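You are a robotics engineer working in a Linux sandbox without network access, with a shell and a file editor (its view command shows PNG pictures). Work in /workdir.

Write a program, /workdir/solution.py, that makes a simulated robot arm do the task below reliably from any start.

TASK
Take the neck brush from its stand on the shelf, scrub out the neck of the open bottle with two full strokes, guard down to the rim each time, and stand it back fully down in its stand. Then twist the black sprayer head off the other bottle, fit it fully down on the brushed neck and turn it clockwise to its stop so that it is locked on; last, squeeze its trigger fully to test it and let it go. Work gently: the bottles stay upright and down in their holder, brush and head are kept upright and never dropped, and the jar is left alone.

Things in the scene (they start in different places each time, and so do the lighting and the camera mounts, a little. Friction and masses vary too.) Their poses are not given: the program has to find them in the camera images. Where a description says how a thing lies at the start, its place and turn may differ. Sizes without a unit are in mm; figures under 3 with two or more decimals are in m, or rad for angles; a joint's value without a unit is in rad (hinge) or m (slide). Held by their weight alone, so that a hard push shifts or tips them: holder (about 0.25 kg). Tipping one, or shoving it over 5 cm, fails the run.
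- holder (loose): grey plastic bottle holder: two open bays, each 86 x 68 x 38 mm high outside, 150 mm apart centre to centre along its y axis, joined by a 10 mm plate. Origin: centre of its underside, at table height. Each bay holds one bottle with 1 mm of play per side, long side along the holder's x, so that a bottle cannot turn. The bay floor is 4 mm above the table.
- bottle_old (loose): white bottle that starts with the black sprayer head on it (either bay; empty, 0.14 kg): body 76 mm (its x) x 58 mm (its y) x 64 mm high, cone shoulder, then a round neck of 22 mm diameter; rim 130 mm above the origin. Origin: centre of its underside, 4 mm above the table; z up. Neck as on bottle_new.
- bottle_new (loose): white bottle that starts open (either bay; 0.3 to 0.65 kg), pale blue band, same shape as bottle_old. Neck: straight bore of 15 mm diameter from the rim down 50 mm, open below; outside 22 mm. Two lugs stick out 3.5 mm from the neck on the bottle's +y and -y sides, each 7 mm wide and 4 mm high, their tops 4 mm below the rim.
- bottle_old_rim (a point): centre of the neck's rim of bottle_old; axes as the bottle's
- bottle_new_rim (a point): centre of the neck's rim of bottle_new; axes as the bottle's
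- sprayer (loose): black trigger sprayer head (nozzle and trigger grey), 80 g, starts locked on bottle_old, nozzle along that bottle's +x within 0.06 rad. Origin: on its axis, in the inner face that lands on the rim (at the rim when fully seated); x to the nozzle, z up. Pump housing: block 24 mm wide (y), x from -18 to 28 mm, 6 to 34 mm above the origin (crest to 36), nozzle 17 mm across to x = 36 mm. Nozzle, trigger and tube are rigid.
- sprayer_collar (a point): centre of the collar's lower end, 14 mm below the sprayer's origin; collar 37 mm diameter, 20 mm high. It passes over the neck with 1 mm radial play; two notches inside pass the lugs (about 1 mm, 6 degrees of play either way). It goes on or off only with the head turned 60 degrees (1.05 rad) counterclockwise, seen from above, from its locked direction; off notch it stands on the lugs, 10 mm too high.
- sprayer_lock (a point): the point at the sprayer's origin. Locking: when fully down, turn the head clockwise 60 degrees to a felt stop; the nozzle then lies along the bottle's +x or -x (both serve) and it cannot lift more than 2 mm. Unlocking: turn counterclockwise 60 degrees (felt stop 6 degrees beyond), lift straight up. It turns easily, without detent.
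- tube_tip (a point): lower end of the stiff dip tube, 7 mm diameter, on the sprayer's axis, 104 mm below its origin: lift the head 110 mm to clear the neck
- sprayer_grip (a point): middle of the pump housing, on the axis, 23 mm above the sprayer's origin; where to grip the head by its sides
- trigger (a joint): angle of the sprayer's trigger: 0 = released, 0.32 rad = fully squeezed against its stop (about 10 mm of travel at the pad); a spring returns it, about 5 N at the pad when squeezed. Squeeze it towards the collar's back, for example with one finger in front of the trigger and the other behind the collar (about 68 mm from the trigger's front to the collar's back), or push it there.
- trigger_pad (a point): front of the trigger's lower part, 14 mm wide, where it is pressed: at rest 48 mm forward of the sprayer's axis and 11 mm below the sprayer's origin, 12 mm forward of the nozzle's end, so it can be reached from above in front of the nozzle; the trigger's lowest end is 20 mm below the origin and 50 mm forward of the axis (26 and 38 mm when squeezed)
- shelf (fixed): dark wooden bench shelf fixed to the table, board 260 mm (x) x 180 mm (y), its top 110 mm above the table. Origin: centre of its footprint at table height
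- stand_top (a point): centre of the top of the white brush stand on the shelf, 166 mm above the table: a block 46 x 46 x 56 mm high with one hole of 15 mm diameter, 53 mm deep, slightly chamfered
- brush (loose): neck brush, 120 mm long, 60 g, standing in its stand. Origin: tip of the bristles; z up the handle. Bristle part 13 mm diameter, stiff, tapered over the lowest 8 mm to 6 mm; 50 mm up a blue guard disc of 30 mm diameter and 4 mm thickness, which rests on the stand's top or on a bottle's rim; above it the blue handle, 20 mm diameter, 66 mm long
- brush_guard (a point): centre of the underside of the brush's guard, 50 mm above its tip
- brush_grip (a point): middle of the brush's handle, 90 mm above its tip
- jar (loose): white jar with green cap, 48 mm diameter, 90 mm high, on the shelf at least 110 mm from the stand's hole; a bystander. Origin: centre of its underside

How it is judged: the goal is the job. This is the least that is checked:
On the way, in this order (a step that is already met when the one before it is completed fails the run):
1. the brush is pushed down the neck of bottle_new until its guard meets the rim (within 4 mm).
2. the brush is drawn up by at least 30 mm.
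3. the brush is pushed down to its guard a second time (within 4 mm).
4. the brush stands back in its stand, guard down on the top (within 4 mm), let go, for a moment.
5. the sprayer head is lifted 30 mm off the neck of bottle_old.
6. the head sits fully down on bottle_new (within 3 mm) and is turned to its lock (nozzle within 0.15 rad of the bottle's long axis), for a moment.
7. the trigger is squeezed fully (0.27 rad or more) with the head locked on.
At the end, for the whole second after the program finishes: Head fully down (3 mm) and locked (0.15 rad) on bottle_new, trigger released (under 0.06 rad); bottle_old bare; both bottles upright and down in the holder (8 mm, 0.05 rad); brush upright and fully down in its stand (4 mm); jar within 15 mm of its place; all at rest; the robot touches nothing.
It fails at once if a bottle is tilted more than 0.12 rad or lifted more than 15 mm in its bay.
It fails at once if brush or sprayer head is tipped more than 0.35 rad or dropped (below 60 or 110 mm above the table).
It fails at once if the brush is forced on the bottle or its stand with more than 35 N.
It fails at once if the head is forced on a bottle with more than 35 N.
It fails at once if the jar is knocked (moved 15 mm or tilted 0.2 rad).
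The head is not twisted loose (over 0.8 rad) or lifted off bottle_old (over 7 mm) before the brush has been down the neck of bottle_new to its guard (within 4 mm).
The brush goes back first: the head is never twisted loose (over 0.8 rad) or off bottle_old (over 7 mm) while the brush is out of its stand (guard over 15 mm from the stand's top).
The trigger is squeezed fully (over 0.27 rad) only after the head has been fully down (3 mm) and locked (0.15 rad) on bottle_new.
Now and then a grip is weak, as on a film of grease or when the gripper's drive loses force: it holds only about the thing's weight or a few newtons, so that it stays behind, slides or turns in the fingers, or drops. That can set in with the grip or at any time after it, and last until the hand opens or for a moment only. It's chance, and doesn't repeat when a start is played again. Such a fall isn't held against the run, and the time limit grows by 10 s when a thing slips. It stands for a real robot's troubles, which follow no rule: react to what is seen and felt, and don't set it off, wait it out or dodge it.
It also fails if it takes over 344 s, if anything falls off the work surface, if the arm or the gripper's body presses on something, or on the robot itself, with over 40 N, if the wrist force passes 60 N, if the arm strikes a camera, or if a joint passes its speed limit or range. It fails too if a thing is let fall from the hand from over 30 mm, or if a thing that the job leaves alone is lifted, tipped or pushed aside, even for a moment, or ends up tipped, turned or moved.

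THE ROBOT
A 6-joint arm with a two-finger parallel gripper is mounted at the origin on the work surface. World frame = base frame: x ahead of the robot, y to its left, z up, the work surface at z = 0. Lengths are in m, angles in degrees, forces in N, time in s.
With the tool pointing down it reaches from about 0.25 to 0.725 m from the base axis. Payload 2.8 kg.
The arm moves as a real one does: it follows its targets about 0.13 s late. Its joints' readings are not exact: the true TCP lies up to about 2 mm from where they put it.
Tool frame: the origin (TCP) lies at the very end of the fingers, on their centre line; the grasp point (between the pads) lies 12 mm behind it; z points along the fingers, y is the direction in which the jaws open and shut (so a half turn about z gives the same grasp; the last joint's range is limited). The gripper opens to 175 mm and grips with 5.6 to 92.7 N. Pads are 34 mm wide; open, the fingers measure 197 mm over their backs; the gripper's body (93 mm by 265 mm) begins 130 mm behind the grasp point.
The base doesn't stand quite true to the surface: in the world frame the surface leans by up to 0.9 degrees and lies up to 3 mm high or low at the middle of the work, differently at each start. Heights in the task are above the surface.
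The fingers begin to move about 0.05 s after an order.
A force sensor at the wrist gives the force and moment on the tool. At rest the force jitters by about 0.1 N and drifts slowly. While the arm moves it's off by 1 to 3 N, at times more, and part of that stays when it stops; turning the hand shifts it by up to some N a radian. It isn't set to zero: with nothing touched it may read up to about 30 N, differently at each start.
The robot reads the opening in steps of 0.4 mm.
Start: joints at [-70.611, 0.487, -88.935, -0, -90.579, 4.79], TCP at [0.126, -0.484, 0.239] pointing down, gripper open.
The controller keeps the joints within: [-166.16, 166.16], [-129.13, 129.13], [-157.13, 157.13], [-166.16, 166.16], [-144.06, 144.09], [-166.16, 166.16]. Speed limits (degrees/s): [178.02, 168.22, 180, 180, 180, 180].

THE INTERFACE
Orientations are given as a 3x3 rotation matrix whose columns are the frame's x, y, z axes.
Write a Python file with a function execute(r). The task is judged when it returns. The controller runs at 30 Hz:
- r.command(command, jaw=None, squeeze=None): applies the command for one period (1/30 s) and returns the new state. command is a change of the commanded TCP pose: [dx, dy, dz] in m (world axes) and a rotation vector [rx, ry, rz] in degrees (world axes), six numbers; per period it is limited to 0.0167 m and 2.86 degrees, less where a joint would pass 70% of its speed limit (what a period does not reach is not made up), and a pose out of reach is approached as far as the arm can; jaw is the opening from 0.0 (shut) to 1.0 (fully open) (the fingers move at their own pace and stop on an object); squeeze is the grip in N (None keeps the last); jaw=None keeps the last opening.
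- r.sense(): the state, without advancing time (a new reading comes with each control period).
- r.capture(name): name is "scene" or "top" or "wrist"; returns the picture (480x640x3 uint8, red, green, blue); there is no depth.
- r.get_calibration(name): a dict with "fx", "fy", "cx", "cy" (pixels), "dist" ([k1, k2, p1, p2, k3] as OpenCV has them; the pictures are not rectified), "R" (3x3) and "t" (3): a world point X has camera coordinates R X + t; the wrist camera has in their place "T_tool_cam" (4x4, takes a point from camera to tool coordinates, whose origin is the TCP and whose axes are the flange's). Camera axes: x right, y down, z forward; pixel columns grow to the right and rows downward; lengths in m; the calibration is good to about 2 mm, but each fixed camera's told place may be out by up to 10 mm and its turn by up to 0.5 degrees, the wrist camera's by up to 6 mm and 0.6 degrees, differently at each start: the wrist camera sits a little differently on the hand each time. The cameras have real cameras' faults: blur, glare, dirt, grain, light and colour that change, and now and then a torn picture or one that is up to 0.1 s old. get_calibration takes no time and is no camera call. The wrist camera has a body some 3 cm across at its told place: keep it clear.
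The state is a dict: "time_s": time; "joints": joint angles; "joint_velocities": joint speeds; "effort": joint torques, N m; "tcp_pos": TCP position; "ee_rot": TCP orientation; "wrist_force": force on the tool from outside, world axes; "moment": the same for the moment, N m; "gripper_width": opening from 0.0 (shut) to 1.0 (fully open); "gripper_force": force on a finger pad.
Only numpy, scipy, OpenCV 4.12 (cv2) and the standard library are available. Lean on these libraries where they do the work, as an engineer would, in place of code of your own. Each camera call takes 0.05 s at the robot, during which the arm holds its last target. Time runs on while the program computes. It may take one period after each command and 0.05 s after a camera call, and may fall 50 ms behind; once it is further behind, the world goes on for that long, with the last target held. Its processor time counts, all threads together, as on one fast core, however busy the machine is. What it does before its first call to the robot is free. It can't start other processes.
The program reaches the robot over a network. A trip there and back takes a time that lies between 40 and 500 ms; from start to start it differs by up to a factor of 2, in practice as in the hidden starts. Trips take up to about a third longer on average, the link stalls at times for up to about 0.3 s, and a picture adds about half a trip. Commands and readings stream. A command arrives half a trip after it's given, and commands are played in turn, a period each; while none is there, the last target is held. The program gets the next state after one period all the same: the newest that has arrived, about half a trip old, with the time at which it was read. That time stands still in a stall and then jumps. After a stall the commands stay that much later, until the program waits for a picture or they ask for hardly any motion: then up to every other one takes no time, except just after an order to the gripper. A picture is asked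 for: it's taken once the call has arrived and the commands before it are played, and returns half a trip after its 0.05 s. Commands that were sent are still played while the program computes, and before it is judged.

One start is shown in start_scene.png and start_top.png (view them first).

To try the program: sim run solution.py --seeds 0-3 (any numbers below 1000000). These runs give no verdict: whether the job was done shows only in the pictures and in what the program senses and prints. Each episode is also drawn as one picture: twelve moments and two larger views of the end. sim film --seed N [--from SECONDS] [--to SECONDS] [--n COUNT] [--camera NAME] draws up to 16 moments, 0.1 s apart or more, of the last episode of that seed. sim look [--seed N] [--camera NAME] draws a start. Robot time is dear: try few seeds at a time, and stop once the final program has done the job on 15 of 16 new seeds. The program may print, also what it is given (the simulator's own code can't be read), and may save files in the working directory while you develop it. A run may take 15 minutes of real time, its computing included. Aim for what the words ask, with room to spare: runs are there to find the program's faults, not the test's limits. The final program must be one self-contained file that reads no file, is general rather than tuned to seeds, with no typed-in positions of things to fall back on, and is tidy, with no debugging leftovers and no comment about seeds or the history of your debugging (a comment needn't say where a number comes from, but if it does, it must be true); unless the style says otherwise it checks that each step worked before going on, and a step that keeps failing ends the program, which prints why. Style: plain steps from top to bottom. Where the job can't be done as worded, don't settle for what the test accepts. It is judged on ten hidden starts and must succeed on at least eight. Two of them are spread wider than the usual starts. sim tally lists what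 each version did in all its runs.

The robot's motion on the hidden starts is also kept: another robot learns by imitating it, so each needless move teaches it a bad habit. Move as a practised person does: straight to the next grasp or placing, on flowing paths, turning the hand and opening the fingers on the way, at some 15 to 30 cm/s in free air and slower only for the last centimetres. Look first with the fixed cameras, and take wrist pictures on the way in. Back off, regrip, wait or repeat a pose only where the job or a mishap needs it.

```bash
cd /workdir; ls -la; sim --help; nproc; python3 -V
```

View /workdir/start_scene.png

View /workdir/start_top.png

```text
total 792
drwxr-xr-x  3 agent agent   4096 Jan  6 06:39 .
drwxr-xr-x 23 root  root    4096 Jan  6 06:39 ..
drwxr-xr-x  2 agent agent   4096 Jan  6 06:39 pics
-rw-r--r--  1 agent agent 394315 Jan  1  1970 start_scene.png
-rw-r--r--  1 agent agent 399673 Jan  1  1970 start_top.png
usage: sim [-h] {run,look,film,tally} ...

positional arguments:
  {run,look,film,tally}

options:
  -h, --help            show this help message and exit
4
Python 3.13.15
```

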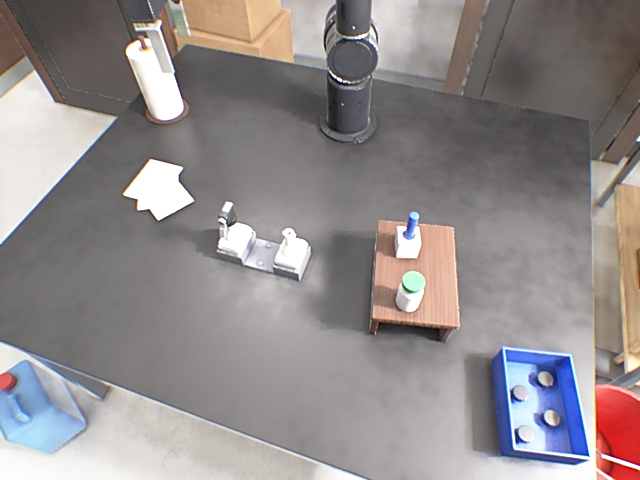

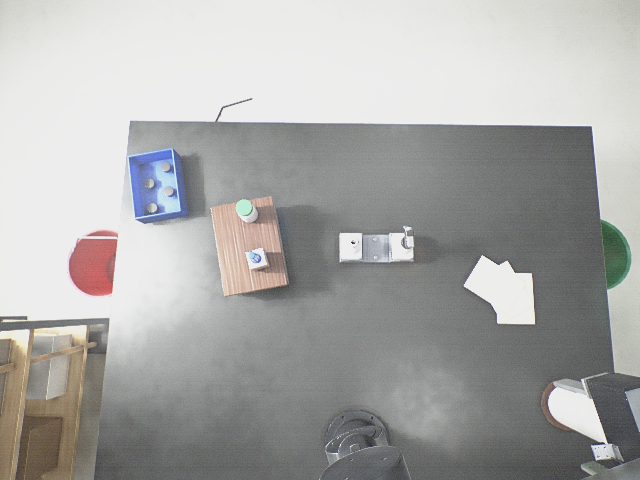

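```bash
cd /workdir; for c in run look film tally; do sim $c --help; done; ls pics; sim tally
```

```text
usage: sim run [-h] [--seeds SEEDS] [--film] program

positional arguments:
  program

options:
  -h, --help     show this help message and exit
  --seeds SEEDS
  --film
usage: sim look [-h] [--seed SEED] [--camera CAMERA]

options:
  -h, --help       show this help message and exit
  --seed SEED
  --camera CAMERA
usage: sim film [-h] [--seed SEED] [--from START] [--to STOP] [--n N]
                [--camera CAMERA]

options:
  -h, --help       show this help message and exit
  --seed SEED
  --from START
  --to STOP
  --n N
  --camera CAMERA
usage: sim tally [-h] [program]

positional arguments:
  program

options:
  -h, --help  show this help message and exit
no runs yet
```

```bash
cd /workdir; for s in 0 1 2 3 4 5 6 7; do for c in scene top; do sim look --seed $s --camera $c; done; done; sim look --seed 0 --camera wrist; ls pics
```

```text
picture: /workdir/pics/look_1.png
picture: /workdir/pics/look_2.png
picture: /workdir/pics/look_3.png
picture: /workdir/pics/look_4.png
picture: /workdir/pics/look_5.png
picture: /workdir/pics/look_6.png
picture: /workdir/pics/look_7.png
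picture: /workdir/pics/look_8.png
picture: /workdir/pics/look_9.png
picture: /workdir/pics/look_10.png
picture: /workdir/pics/look_11.png
picture: /workdir/pics/look_12.png
picture: /workdir/pics/look_13.png
picture: /workdir/pics/look_14.png
picture: /workdir/pics/look_15.png
picture: /workdir/pics/look_16.png
picture: /workdir/pics/look_17.png
look_1.png
look_10.png
look_11.png
look_12.png
look_13.png
look_14.png
look_15.png
look_16.png
look_17.png
look_2.png
look_3.png
look_4.png
look_5.png
look_6.png
look_7.png
look_8.png
look_9.png
```

```bash
cd /workdir; cat > mont.py <<'E'
import cv2,sys,numpy as np
def mont(ims,cols):
    h=max(i.shape[0] for i in ims);w=max(i.shape[1] for i in ims)
    rows=(len(ims)+cols-1)//cols
    o=np.zeros((rows*h,cols*w,3),np.uint8)
    for k,i in enumerate(ims): o[k//cols*h:k//cols*h+i.shape[0],k%cols*w:k%cols*w+i.shape[1]]=i
    return o
if __name__=="__main__":
    cv2.imwrite(sys.argv[1],mont([cv2.imread(f) for f in sys.argv[3:]],int(sys.argv[2])))
E
python3 mont.py m1.png 3 pics/look_{1,3,5,7,9,11,13,15,17}.png; python3 mont.py m2.png 3 pics/look_{2,4,6,8,10,12,14,16}.png
```

View /workdir/m1.png

View /workdir/m2.png

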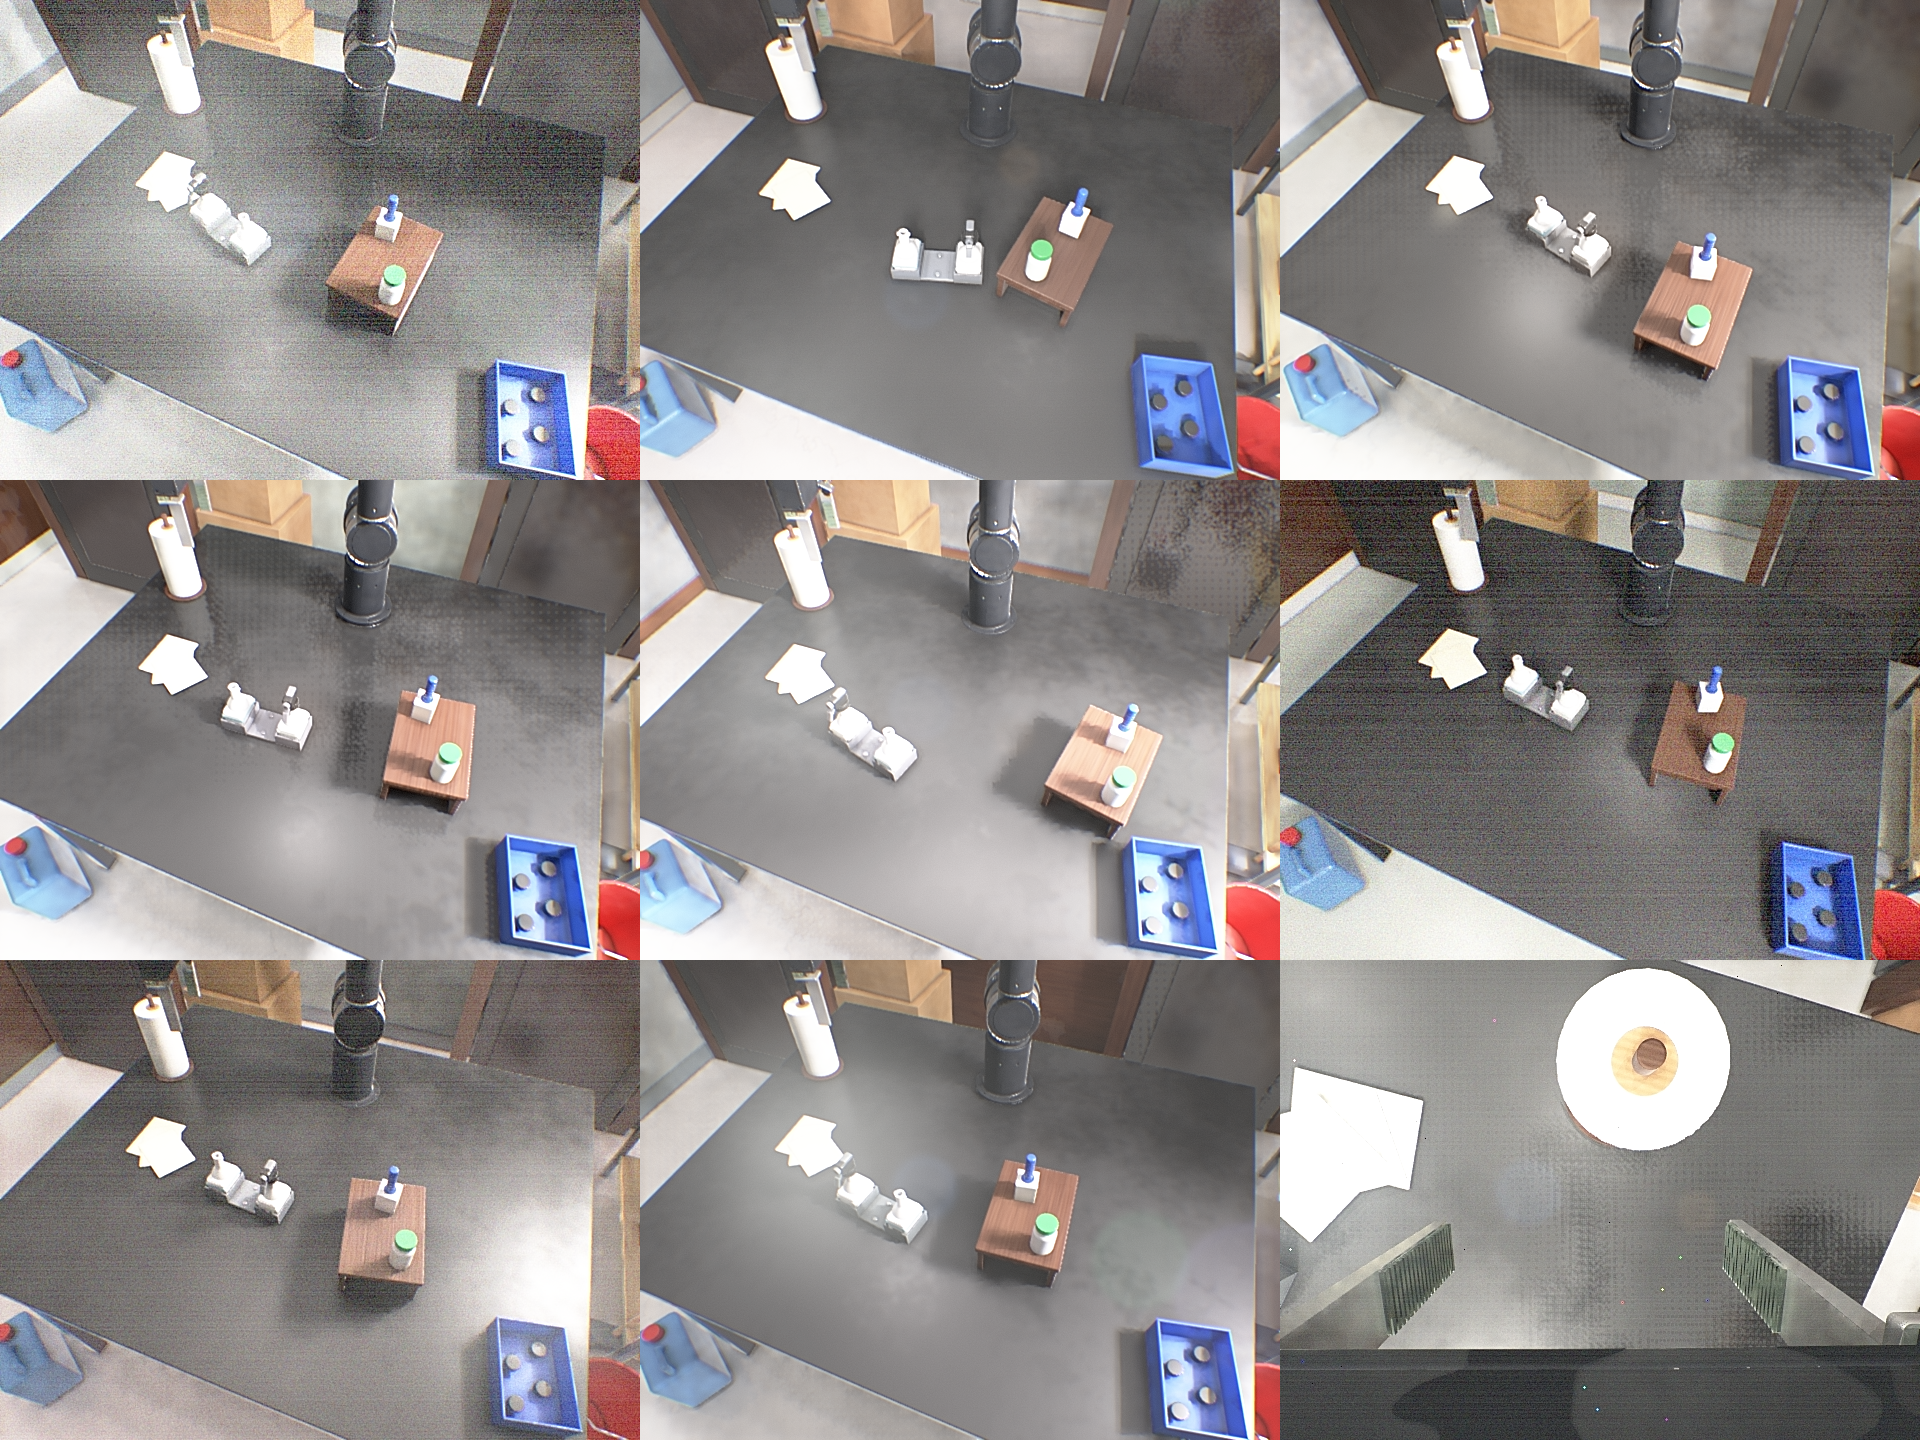

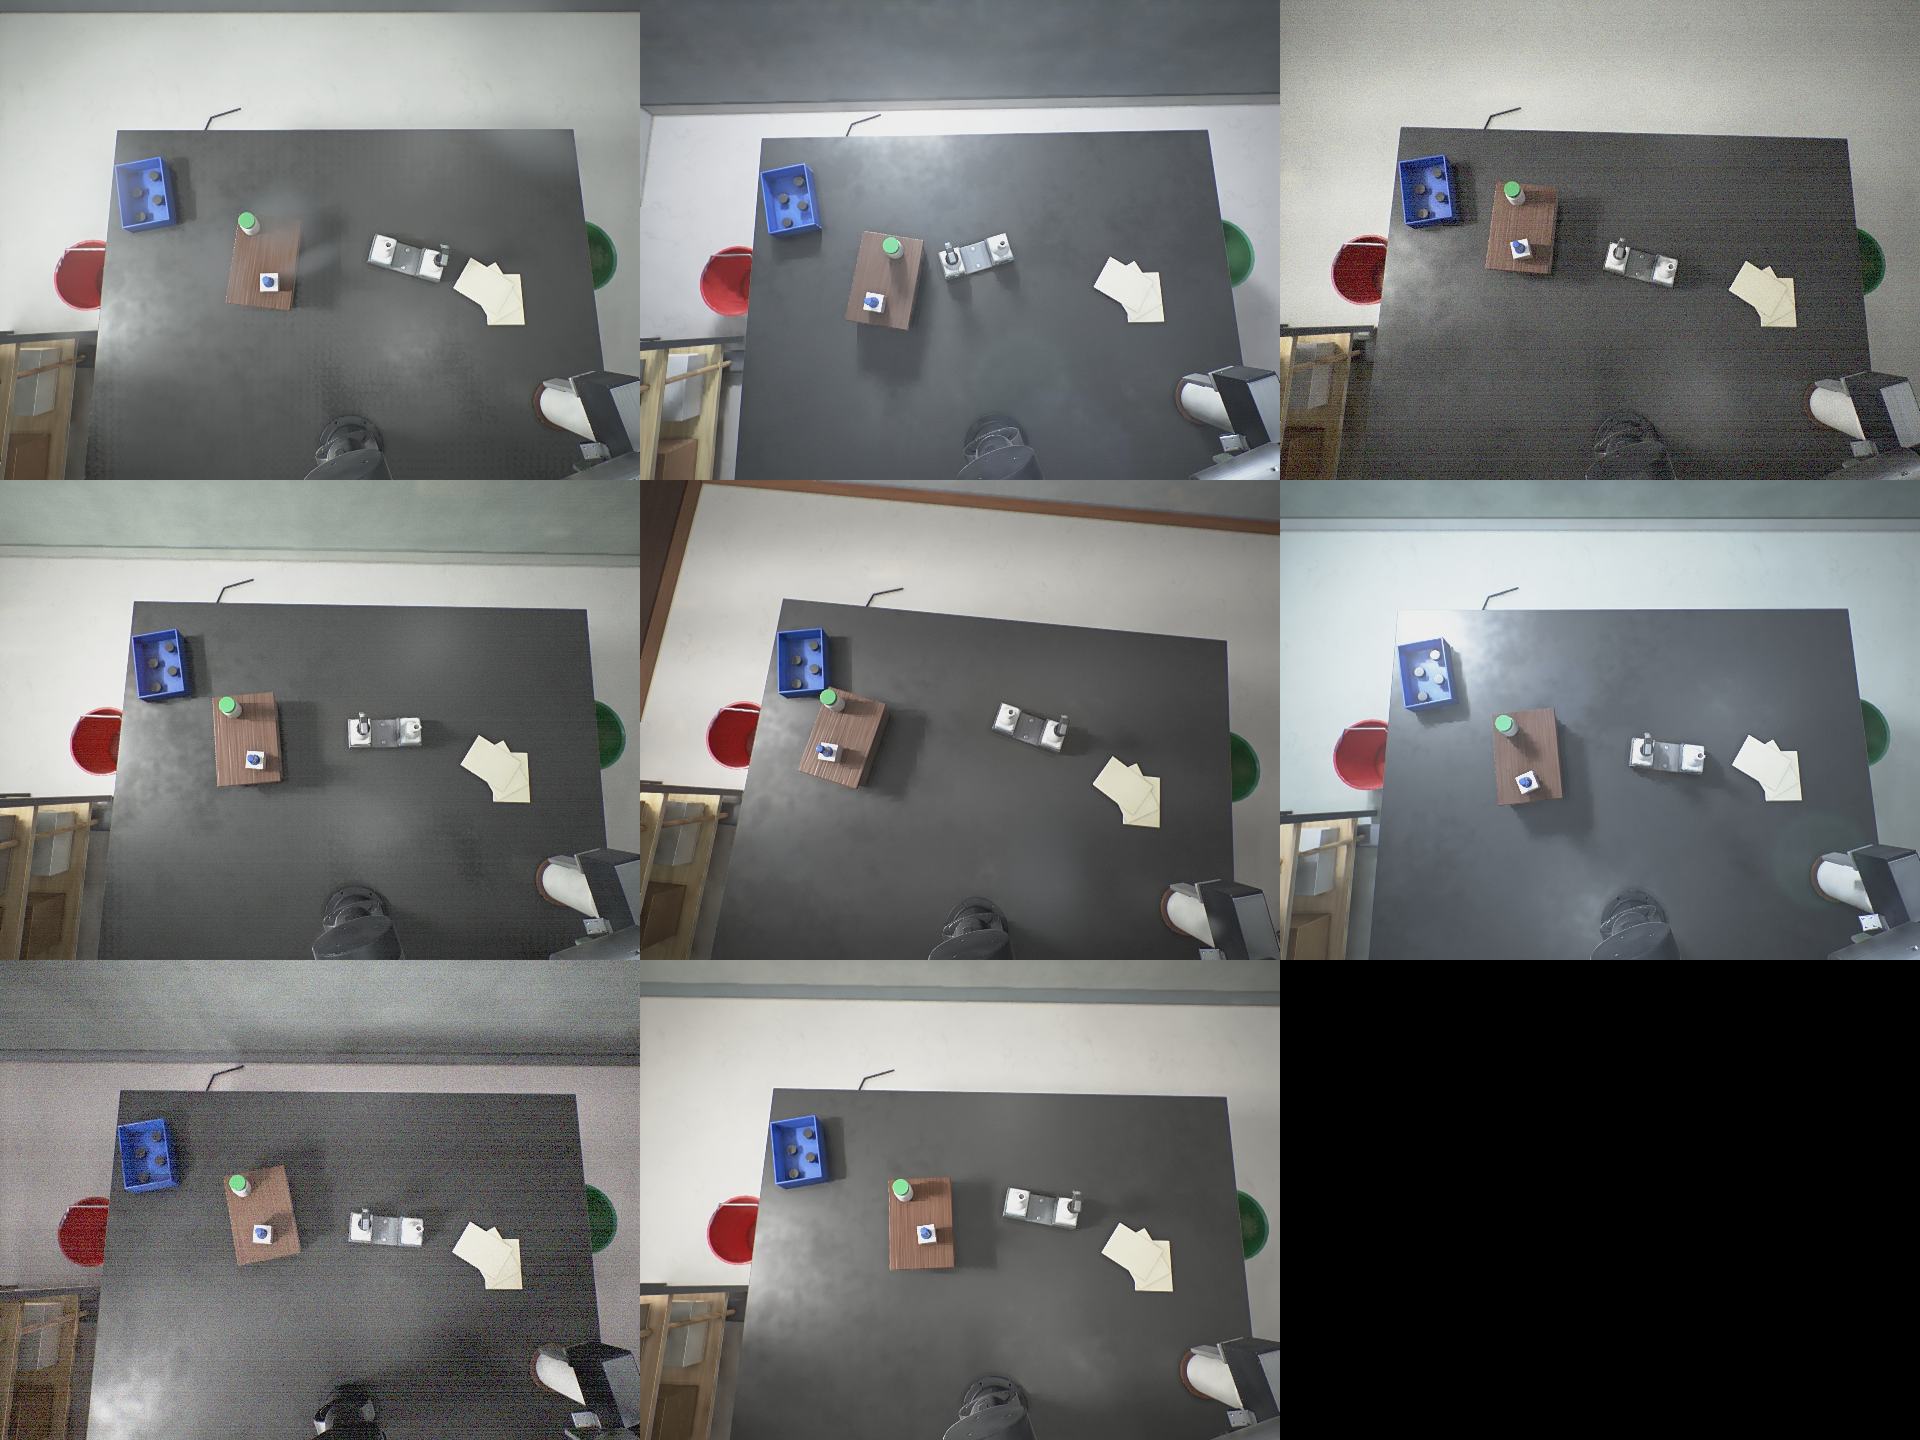

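```bash
cd /workdir; mkdir -p d; cat > p0.py <<'E'
import numpy as np, cv2, pickle, time
def execute(r):
    np.set_printoptions(precision=4,suppress=True,linewidth=150)
    s=r.sense(); print(s)
    D={}
    for n in ("scene","top","wrist"):
        c=r.get_calibration(n); print(n,c); D[n]=(c,r.capture(n)); print(r.sense()["time_s"])
    pickle.dump(D,open(f"d/p0_{int(abs(s['wrist_force'][0])*1000)}.pkl","wb"))
    for i in range(40):
        s=r.command([0,0,0.004 if i<20 else 0,0,0,0],jaw=0.2)
        print(i,round(s["time_s"],3),s["tcp_pos"],s["gripper_width"],s["wrist_force"])
E
time sim run p0.py --seeds 0-1; ls d
```

```text
seed 0: ran (4.71 s)
  peaks (forces smoothed over 0.04 s; joint_speed as a share of its limit): {'wrist_N': 1.93, 'joint_speed': 0.09}
  printed:
    {'time_s': 0.0, 'joints': array([-70.6121,   0.5103, -88.9787,   0.0069, -90.579 ,   4.7875]), 'joint_velocities': array([ 0.0601, -0.0395, -0.1339, -0.0519, -0.1169, -0.0086]), 'effort': array([ -0.1017, -33.2068,  25.6716,  -1.2268,   0.0171,   0.0017]), 'tcp_pos': array([ 0.1259, -0.4835,  0.2379]), 'ee_rot': array([[ 0.2521, -0.9677, -0.0003],
           [-0.9677, -0.2521,  0.0012],
           [-0.0012, -0.    , -1.    ]]), 'wrist_force': array([  8.6226,  16.8953, -28.3203]), 'moment': array([ 0.5796, -0.0257,  0.162 ]), 'gripper_force': 0.0, 'gripper_width': 1.0000228649822795}
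    scene {'fx': 435.75, 'fy': 434.58, 'cx': 321.75, 'cy': 248.39, 'dist': array([-0.0518,  0.0537,  0.0002,  0.0013, -0.0175]), 'R': array([[-0.382 ,  0.924 ,  0.0178],
           [ 0.7564,  0.3236, -0.5685],
           [-0.5311, -0.2037, -0.8225]]), 't': array([ 0.1194, -0.3838,  1.4253])}
    0.4167
    top {'fx': 412.52, 'fy': 412.52, 'cx': 319.5, 'cy': 239.5, 'dist': array([-0.,  0.,  0.,  0.,  0.]), 'R': array([[-0.0101, -0.9999, -0.0069],
           [-0.9826,  0.0112, -0.1854],
           [ 0.1855,  0.0049, -0.9826]]), 't': array([0.0928, 0.6002, 1.1732])}
    1.0417
    wrist {'fx': 393.75, 'fy': 393.2, 'cx': 322.88, 'cy': 241.4, 'dist': array([-0.0551,  0.0614, -0.0003,  0.0012, -0.0211]), 'T_tool_cam': array([[ 0.001 , -0.9747, -0.2234,  0.0812],
           [ 1.    ,  0.0011, -0.0002,  0.0104],
           [ 0.0005, -0.2234,  0.9747, -0.2418],
           [ 0.    ,  0.    ,  0.    ,  1.    ]])}
    1.625
    0 1.733 [ 0.126  -0.4835  0.2379] 1.0000228649822795 [  8.5726  16.8954 -28.3796]
    1 1.758 [ 0.126  -0.4835  0.2379] 1.0000228649822795 [  8.6939  16.7874 -28.3061]
    2 1.783 [ 0.1259 -0.4835  0.2379] 1.0000228649822795 [  8.4211  16.9015 -28.4153]
    3 1.817 [ 0.1259 -0.4835  0.2379] 1.0000228649822795 [  8.6716  16.8673 -28.3814]
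    4 1.85 [ 0.1259 -0.4835  0.2379] 1.0000228649822795 [  8.7313  17.0888 -28.3768]
    5 1.883 [ 0.126  -0.4835  0.2379] 1.0000228649822795 [  8.7134  16.889  -28.3186]
    6 1.925 [ 0.1259 -0.4835  0.2379] 1.0000228649822795 [  8.7881  16.9485 -28.402 ]
    7 1.958 [ 0.1259 -0.4835  0.2379] 1.0000228649822795 [  8.6441  16.8487 -28.3775]
    8 1.992 [ 0.1259 -0.4835  0.2379] 1.0000228649822795 [  8.6445  17.0008 -28.3192]
    9 2.008 [ 0.1259 -0.4835  0.2379] 1.0000228649822795 [  8.6704  16.9163 -28.3512]
    10 2.025 [ 0.126  -0.4835  0.2379] 1.0000228649822795 [  8.5753  16.9897 -28.3292]
    11 2.058 [ 0.1259 -0.4835  0.2379] 1.0000228649822795 [  8.6668  16.9678 -28.3152]
    12 2.092 [ 0.1259 -0.4835  0.2379] 1.0000228649822795 [  8.6921  16.8295 -28.4357]
    13 2.125 [ 0.1259 -0.4835  0.2379] 0.9939865096604549 [  8.3905  17.2954 -29.1644]
    14 2.142 [ 0.126  -0.4836  0.2381] 0.9839259174574139 [  8.7436  16.6664 -30.2095]
    15 2.175 [ 0.1259 -0.4833  0.2392] 0.9517320224076826 [  8.1014  16.8611 -30.6042]
    16 2.208 [ 0.1258 -0.4831  0.2416] 0.9114896535955184 [  7.3744  17.1095 -30.2453]
    17 2.242 [ 0.1258 -0.483   0.2451] 0.8672230479021378 [  8.7573  16.6945 -29.6062]
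    18 2.308 [ 0.126  -0.4836  0.2536] 0.772653481193552 [  8.4267  17.7678 -27.7024]
    19 2.342 [ 0.1261 -0.484   0.2582] 0.724362638618955 [  9.0263  17.558  -28.549 ]
    20 2.375 [ 0.1262 -0.4841  0.2627] 0.6760717960443581 [  7.8648  16.4924 -28.4599]
    21 2.392 [ 0.1262 -0.4842  0.265 ] 0.6539384931976677 [  8.2404  16.2659 -28.978 ]
    22 2.4 [ 0.1262 -0.4842  0.2661] 0.6418657825540185 [  8.6661  16.7023 -29.1308]
    23 2.433 [ 0.1262 -0.4843  0.2706] 0.5935749399794215 [  8.9619  17.2121 -29.0852]
    24 2.467 [ 0.1262 -0.4843  0.2748] 0.5452840974048244 [  8.5385  17.3529 -28.0722]
    25 2.5 [ 0.1262 -0.4842  0.2788] 0.49699325483022744 [  8.1232  16.9227 -28.5993]
    26 2.592 [ 0.1262 -0.4841  0.2893] 0.3641934377500857 [  7.8889  16.7748 -28.4272]
    27 2.625 [ 0.1261 -0.484   0.2931] 0.31590259517548874 [  8.8053  16.6197 -28.6505]
    28 2.642 [ 0.1261 -0.484   0.2949] 0.2917571738881902 [  8.6119  16.8689 -28.8328]
    29 2.642 [ 0.1261 -0.484   0.2949] 0.2917571738881902 [  8.6119  16.8689 -28.8328]
    30 2.675 [ 0.1261 -0.484   0.2987] 0.24749056819480963 [  8.8795  17.2079 -28.9522]
    31 2.708 [ 0.1261 -0.484   0.3025] 0.22334514690751112 [  8.4092  17.5762 -29.3428]
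    32 2.742 [ 0.1261 -0.484   0.3064] 0.21127243626386188 [  9.0129  17.9106 -29.7597]
    33 2.767 [ 0.1261 -0.484   0.3093] 0.20724819938264544 [  9.4431  18.2902 -29.1917]
    34 2.8 [ 0.1262 -0.4841  0.3129] 0.20322396250142905 [  9.1969  17.1421 -27.9058]
    35 2.833 [ 0.1263 -0.4844  0.3156] 0.20121184406082085 [  8.8053  17.4054 -26.5308]
    36 2.867 [ 0.1263 -0.4846  0.3173] 0.20121184406082085 [  8.64    16.3653 -26.7766]
    37 2.942 [ 0.1262 -0.4843  0.3184] 0.19919972562021263 [  9.0172  17.1648 -28.1661]
    38 2.975 [ 0.1261 -0.4841  0.3183] 0.19919972562021263 [  8.6963  16.9385 -28.7053]
    39 3.008 [ 0.1261 -0.4839  0.3183] 0.19919972562021263 [  8.4403  16.8334 -28.406 ]
seed 1: ran (4.33 s)
  peaks (forces smoothed over 0.04 s; joint_speed as a share of its limit): {'wrist_N': 1.79, 'joint_speed': 0.09}
  printed:
    {'time_s': 0.0, 'joints': array([-70.6114,   0.5118, -88.9423,   0.0054, -90.5786,   4.7905]), 'joint_velocities': array([-0.0267,  0.024 , -0.0572,  0.0005,  0.1216,  0.102 ]), 'effort': array([  0.302 , -25.7901,  31.4213,  -1.1568,   0.0028,   0.0038]), 'tcp_pos': array([ 0.126 , -0.4838,  0.2382]), 'ee_rot': array([[ 0.252 , -0.9677, -0.0001],
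           [-0.9677, -0.252 ,  0.0006],
           [-0.0006, -0.    , -1.    ]]), 'wrist_force': array([  2.6052, -15.8767,  -7.2966]), 'moment': array([ 0.0482, -0.0115,  0.0547]), 'gripper_force': 0.0, 'gripper_width': 1.0000228649822795}
    scene {'fx': 435.75, 'fy': 434.58, 'cx': 321.75, 'cy': 248.39, 'dist': array([-0.0518,  0.0537,  0.0002,  0.0013, -0.0175]), 'R': array([[-0.334 ,  0.9425,  0.011 ],
           [ 0.7605,  0.2763, -0.5877],
           [-0.5569, -0.188 , -0.809 ]]), 't': array([ 0.0845, -0.3956,  1.3992])}
    0.35
    top {'fx': 412.52, 'fy': 412.52, 'cx': 319.5, 'cy': 239.5, 'dist': array([-0.,  0.,  0.,  0.,  0.]), 'R': array([[-0.0198, -0.9998, -0.0062],
           [-0.9831,  0.0206, -0.1819],
           [ 0.182 ,  0.0025, -0.9833]]), 't': array([0.1192, 0.5912, 1.1942])}
    0.7667
    wrist {'fx': 393.75, 'fy': 393.2, 'cx': 322.88, 'cy': 241.4, 'dist': array([-0.0551,  0.0614, -0.0003,  0.0012, -0.0211]), 'T_tool_cam': array([[ 0.001 , -0.9747, -0.2234,  0.0812],
           [ 1.    ,  0.0011, -0.0002,  0.0104],
           [ 0.0005, -0.2234,  0.9747, -0.2418],
           [ 0.    ,  0.    ,  0.    ,  1.    ]])}
    1.3667
    0 1.4 [ 0.126  -0.4838  0.2383] 1.0000228649822795 [  2.5717 -15.8798  -7.1675]
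    1 1.45 [ 0.126  -0.4838  0.2383] 1.0000228649822795 [  2.6312 -15.8033  -7.4176]
    2 1.467 [ 0.1261 -0.4838  0.2383] 1.0000228649822795 [  2.6559 -15.7712  -7.3313]
    3 1.517 [ 0.1261 -0.4838  0.2383] 1.0000228649822795 [  2.4838 -15.7981  -7.3375]
    4 1.517 [ 0.1261 -0.4838  0.2383] 1.0000228649822795 [  2.4838 -15.7981  -7.3375]
    5 1.533 [ 0.126  -0.4838  0.2383] 1.0000228649822795 [  2.5436 -15.8286  -7.2564]
    6 1.567 [ 0.1261 -0.4838  0.2383] 1.0000228649822795 [  2.5976 -15.8741  -7.4613]
    7 1.6 [ 0.126  -0.4838  0.2383] 1.0000228649822795 [  2.5125 -15.8964  -7.3994]
    8 1.692 [ 0.126  -0.4838  0.2383] 1.0000228649822795 [  2.5424 -15.8581  -7.3489]
    9 1.725 [ 0.1261 -0.4838  0.2383] 1.0000228649822795 [  2.5718 -15.8981  -7.3687]
    10 1.758 [ 0.1261 -0.4839  0.2384] 0.9980107465416713 [  2.1938 -15.4906  -8.5292]
    11 1.792 [ 0.1261 -0.4841  0.239 ] 0.975877443694981 [  2.1688 -15.7851  -9.0431]
    12 1.817 [ 0.1261 -0.4841  0.2403] 0.9517320224076826 [  2.8197 -15.469   -9.1152]
    13 1.833 [ 0.1261 -0.4841  0.2414] 0.9316108380016004 [  2.7023 -15.5337  -8.1621]
    14 1.867 [ 0.1261 -0.4839  0.2444] 0.8893563507488281 [  2.3108 -15.3502  -6.7613]
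    15 1.9 [ 0.1261 -0.484   0.2482] 0.8430776266148393 [  2.859  -15.2737  -7.3489]
    16 1.95 [ 0.1262 -0.4843  0.2545] 0.772653481193552 [  3.7301 -15.1725  -8.1998]
    17 1.983 [ 0.1263 -0.4845  0.2589] 0.724362638618955 [  2.2171 -15.7699  -7.0459]
    18 2.017 [ 0.1263 -0.4846  0.2632] 0.6760717960443581 [  2.3763 -15.8212  -7.6234]
    19 2.042 [ 0.1263 -0.4846  0.2663] 0.6418657825540185 [  2.2165 -15.5138  -6.9712]
    20 2.075 [ 0.1263 -0.4846  0.2703] 0.5935749399794215 [  3.3301 -15.5454  -7.3415]
    21 2.108 [ 0.1263 -0.4845  0.2742] 0.5452840974048244 [  2.1461 -15.3313  -7.6449]
    22 2.15 [ 0.1262 -0.4844  0.279 ] 0.48492054418657826 [  2.8573 -14.5972  -7.7715]
    23 2.183 [ 0.1262 -0.4843  0.2828] 0.43662970161198117 [  3.4199 -15.0269  -7.8519]
    24 2.217 [ 0.1262 -0.4842  0.2866] 0.3883388590373842 [  3.4861 -15.5982  -8.3347]
    25 2.225 [ 0.1262 -0.4842  0.2876] 0.37626614839373496 [  4.2003 -15.091   -7.7747]
    26 2.258 [ 0.1262 -0.4842  0.2914] 0.327975305819138 [  3.7624 -15.0007  -7.5856]
    27 2.292 [ 0.1261 -0.4841  0.2953] 0.27968446324454094 [  3.605  -15.411   -6.8333]
    28 2.333 [ 0.1261 -0.4841  0.3002] 0.23340573911055218 [  2.7121 -15.8587  -7.0992]
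    29 2.367 [ 0.1261 -0.4841  0.3042] 0.2173087915856865 [  3.2224 -15.3938  -6.992 ]
    30 2.4 [ 0.1261 -0.484   0.3081] 0.20724819938264544 [  2.9617 -16.358   -6.3552]
    31 2.425 [ 0.1261 -0.4841  0.311 ] 0.20523608094203724 [  2.4208 -16.0817  -6.3313]
    32 2.442 [ 0.1262 -0.4842  0.3127] 0.20322396250142905 [  2.0676 -16.1154  -5.7722]
    33 2.475 [ 0.1262 -0.4845  0.3156] 0.20121184406082085 [  2.713  -16.0083  -5.8422]
    34 2.508 [ 0.1264 -0.4847  0.3173] 0.20121184406082085 [  2.5433 -15.4244  -5.5467]
    35 2.592 [ 0.1262 -0.4843  0.3183] 0.19919972562021263 [  2.7086 -15.4668  -7.1779]
    36 2.625 [ 0.1261 -0.484   0.3183] 0.19919972562021263 [  2.6259 -15.5232  -7.4228]
    37 2.65 [ 0.1261 -0.4839  0.3183] 0.19919972562021263 [  2.6736 -15.574   -7.2821]
    38 2.683 [ 0.1261 -0.4838  0.3183] 0.19919972562021263 [  2.736  -15.8457  -7.2954]
    39 2.717 [ 0.126  -0.4838  0.3183] 0.19919972562021263 [  2.6749 -15.7859  -7.5043]
seed 0 drawn, picture: /workdir/pics/film_2_0.png
seed 1 drawn, picture: /workdir/pics/film_2_1.png
2 run
p0_2605.pkl
p0_8622.pkl

real	0m5.260s
user	0m0.031s
sys	0m0.000s
```

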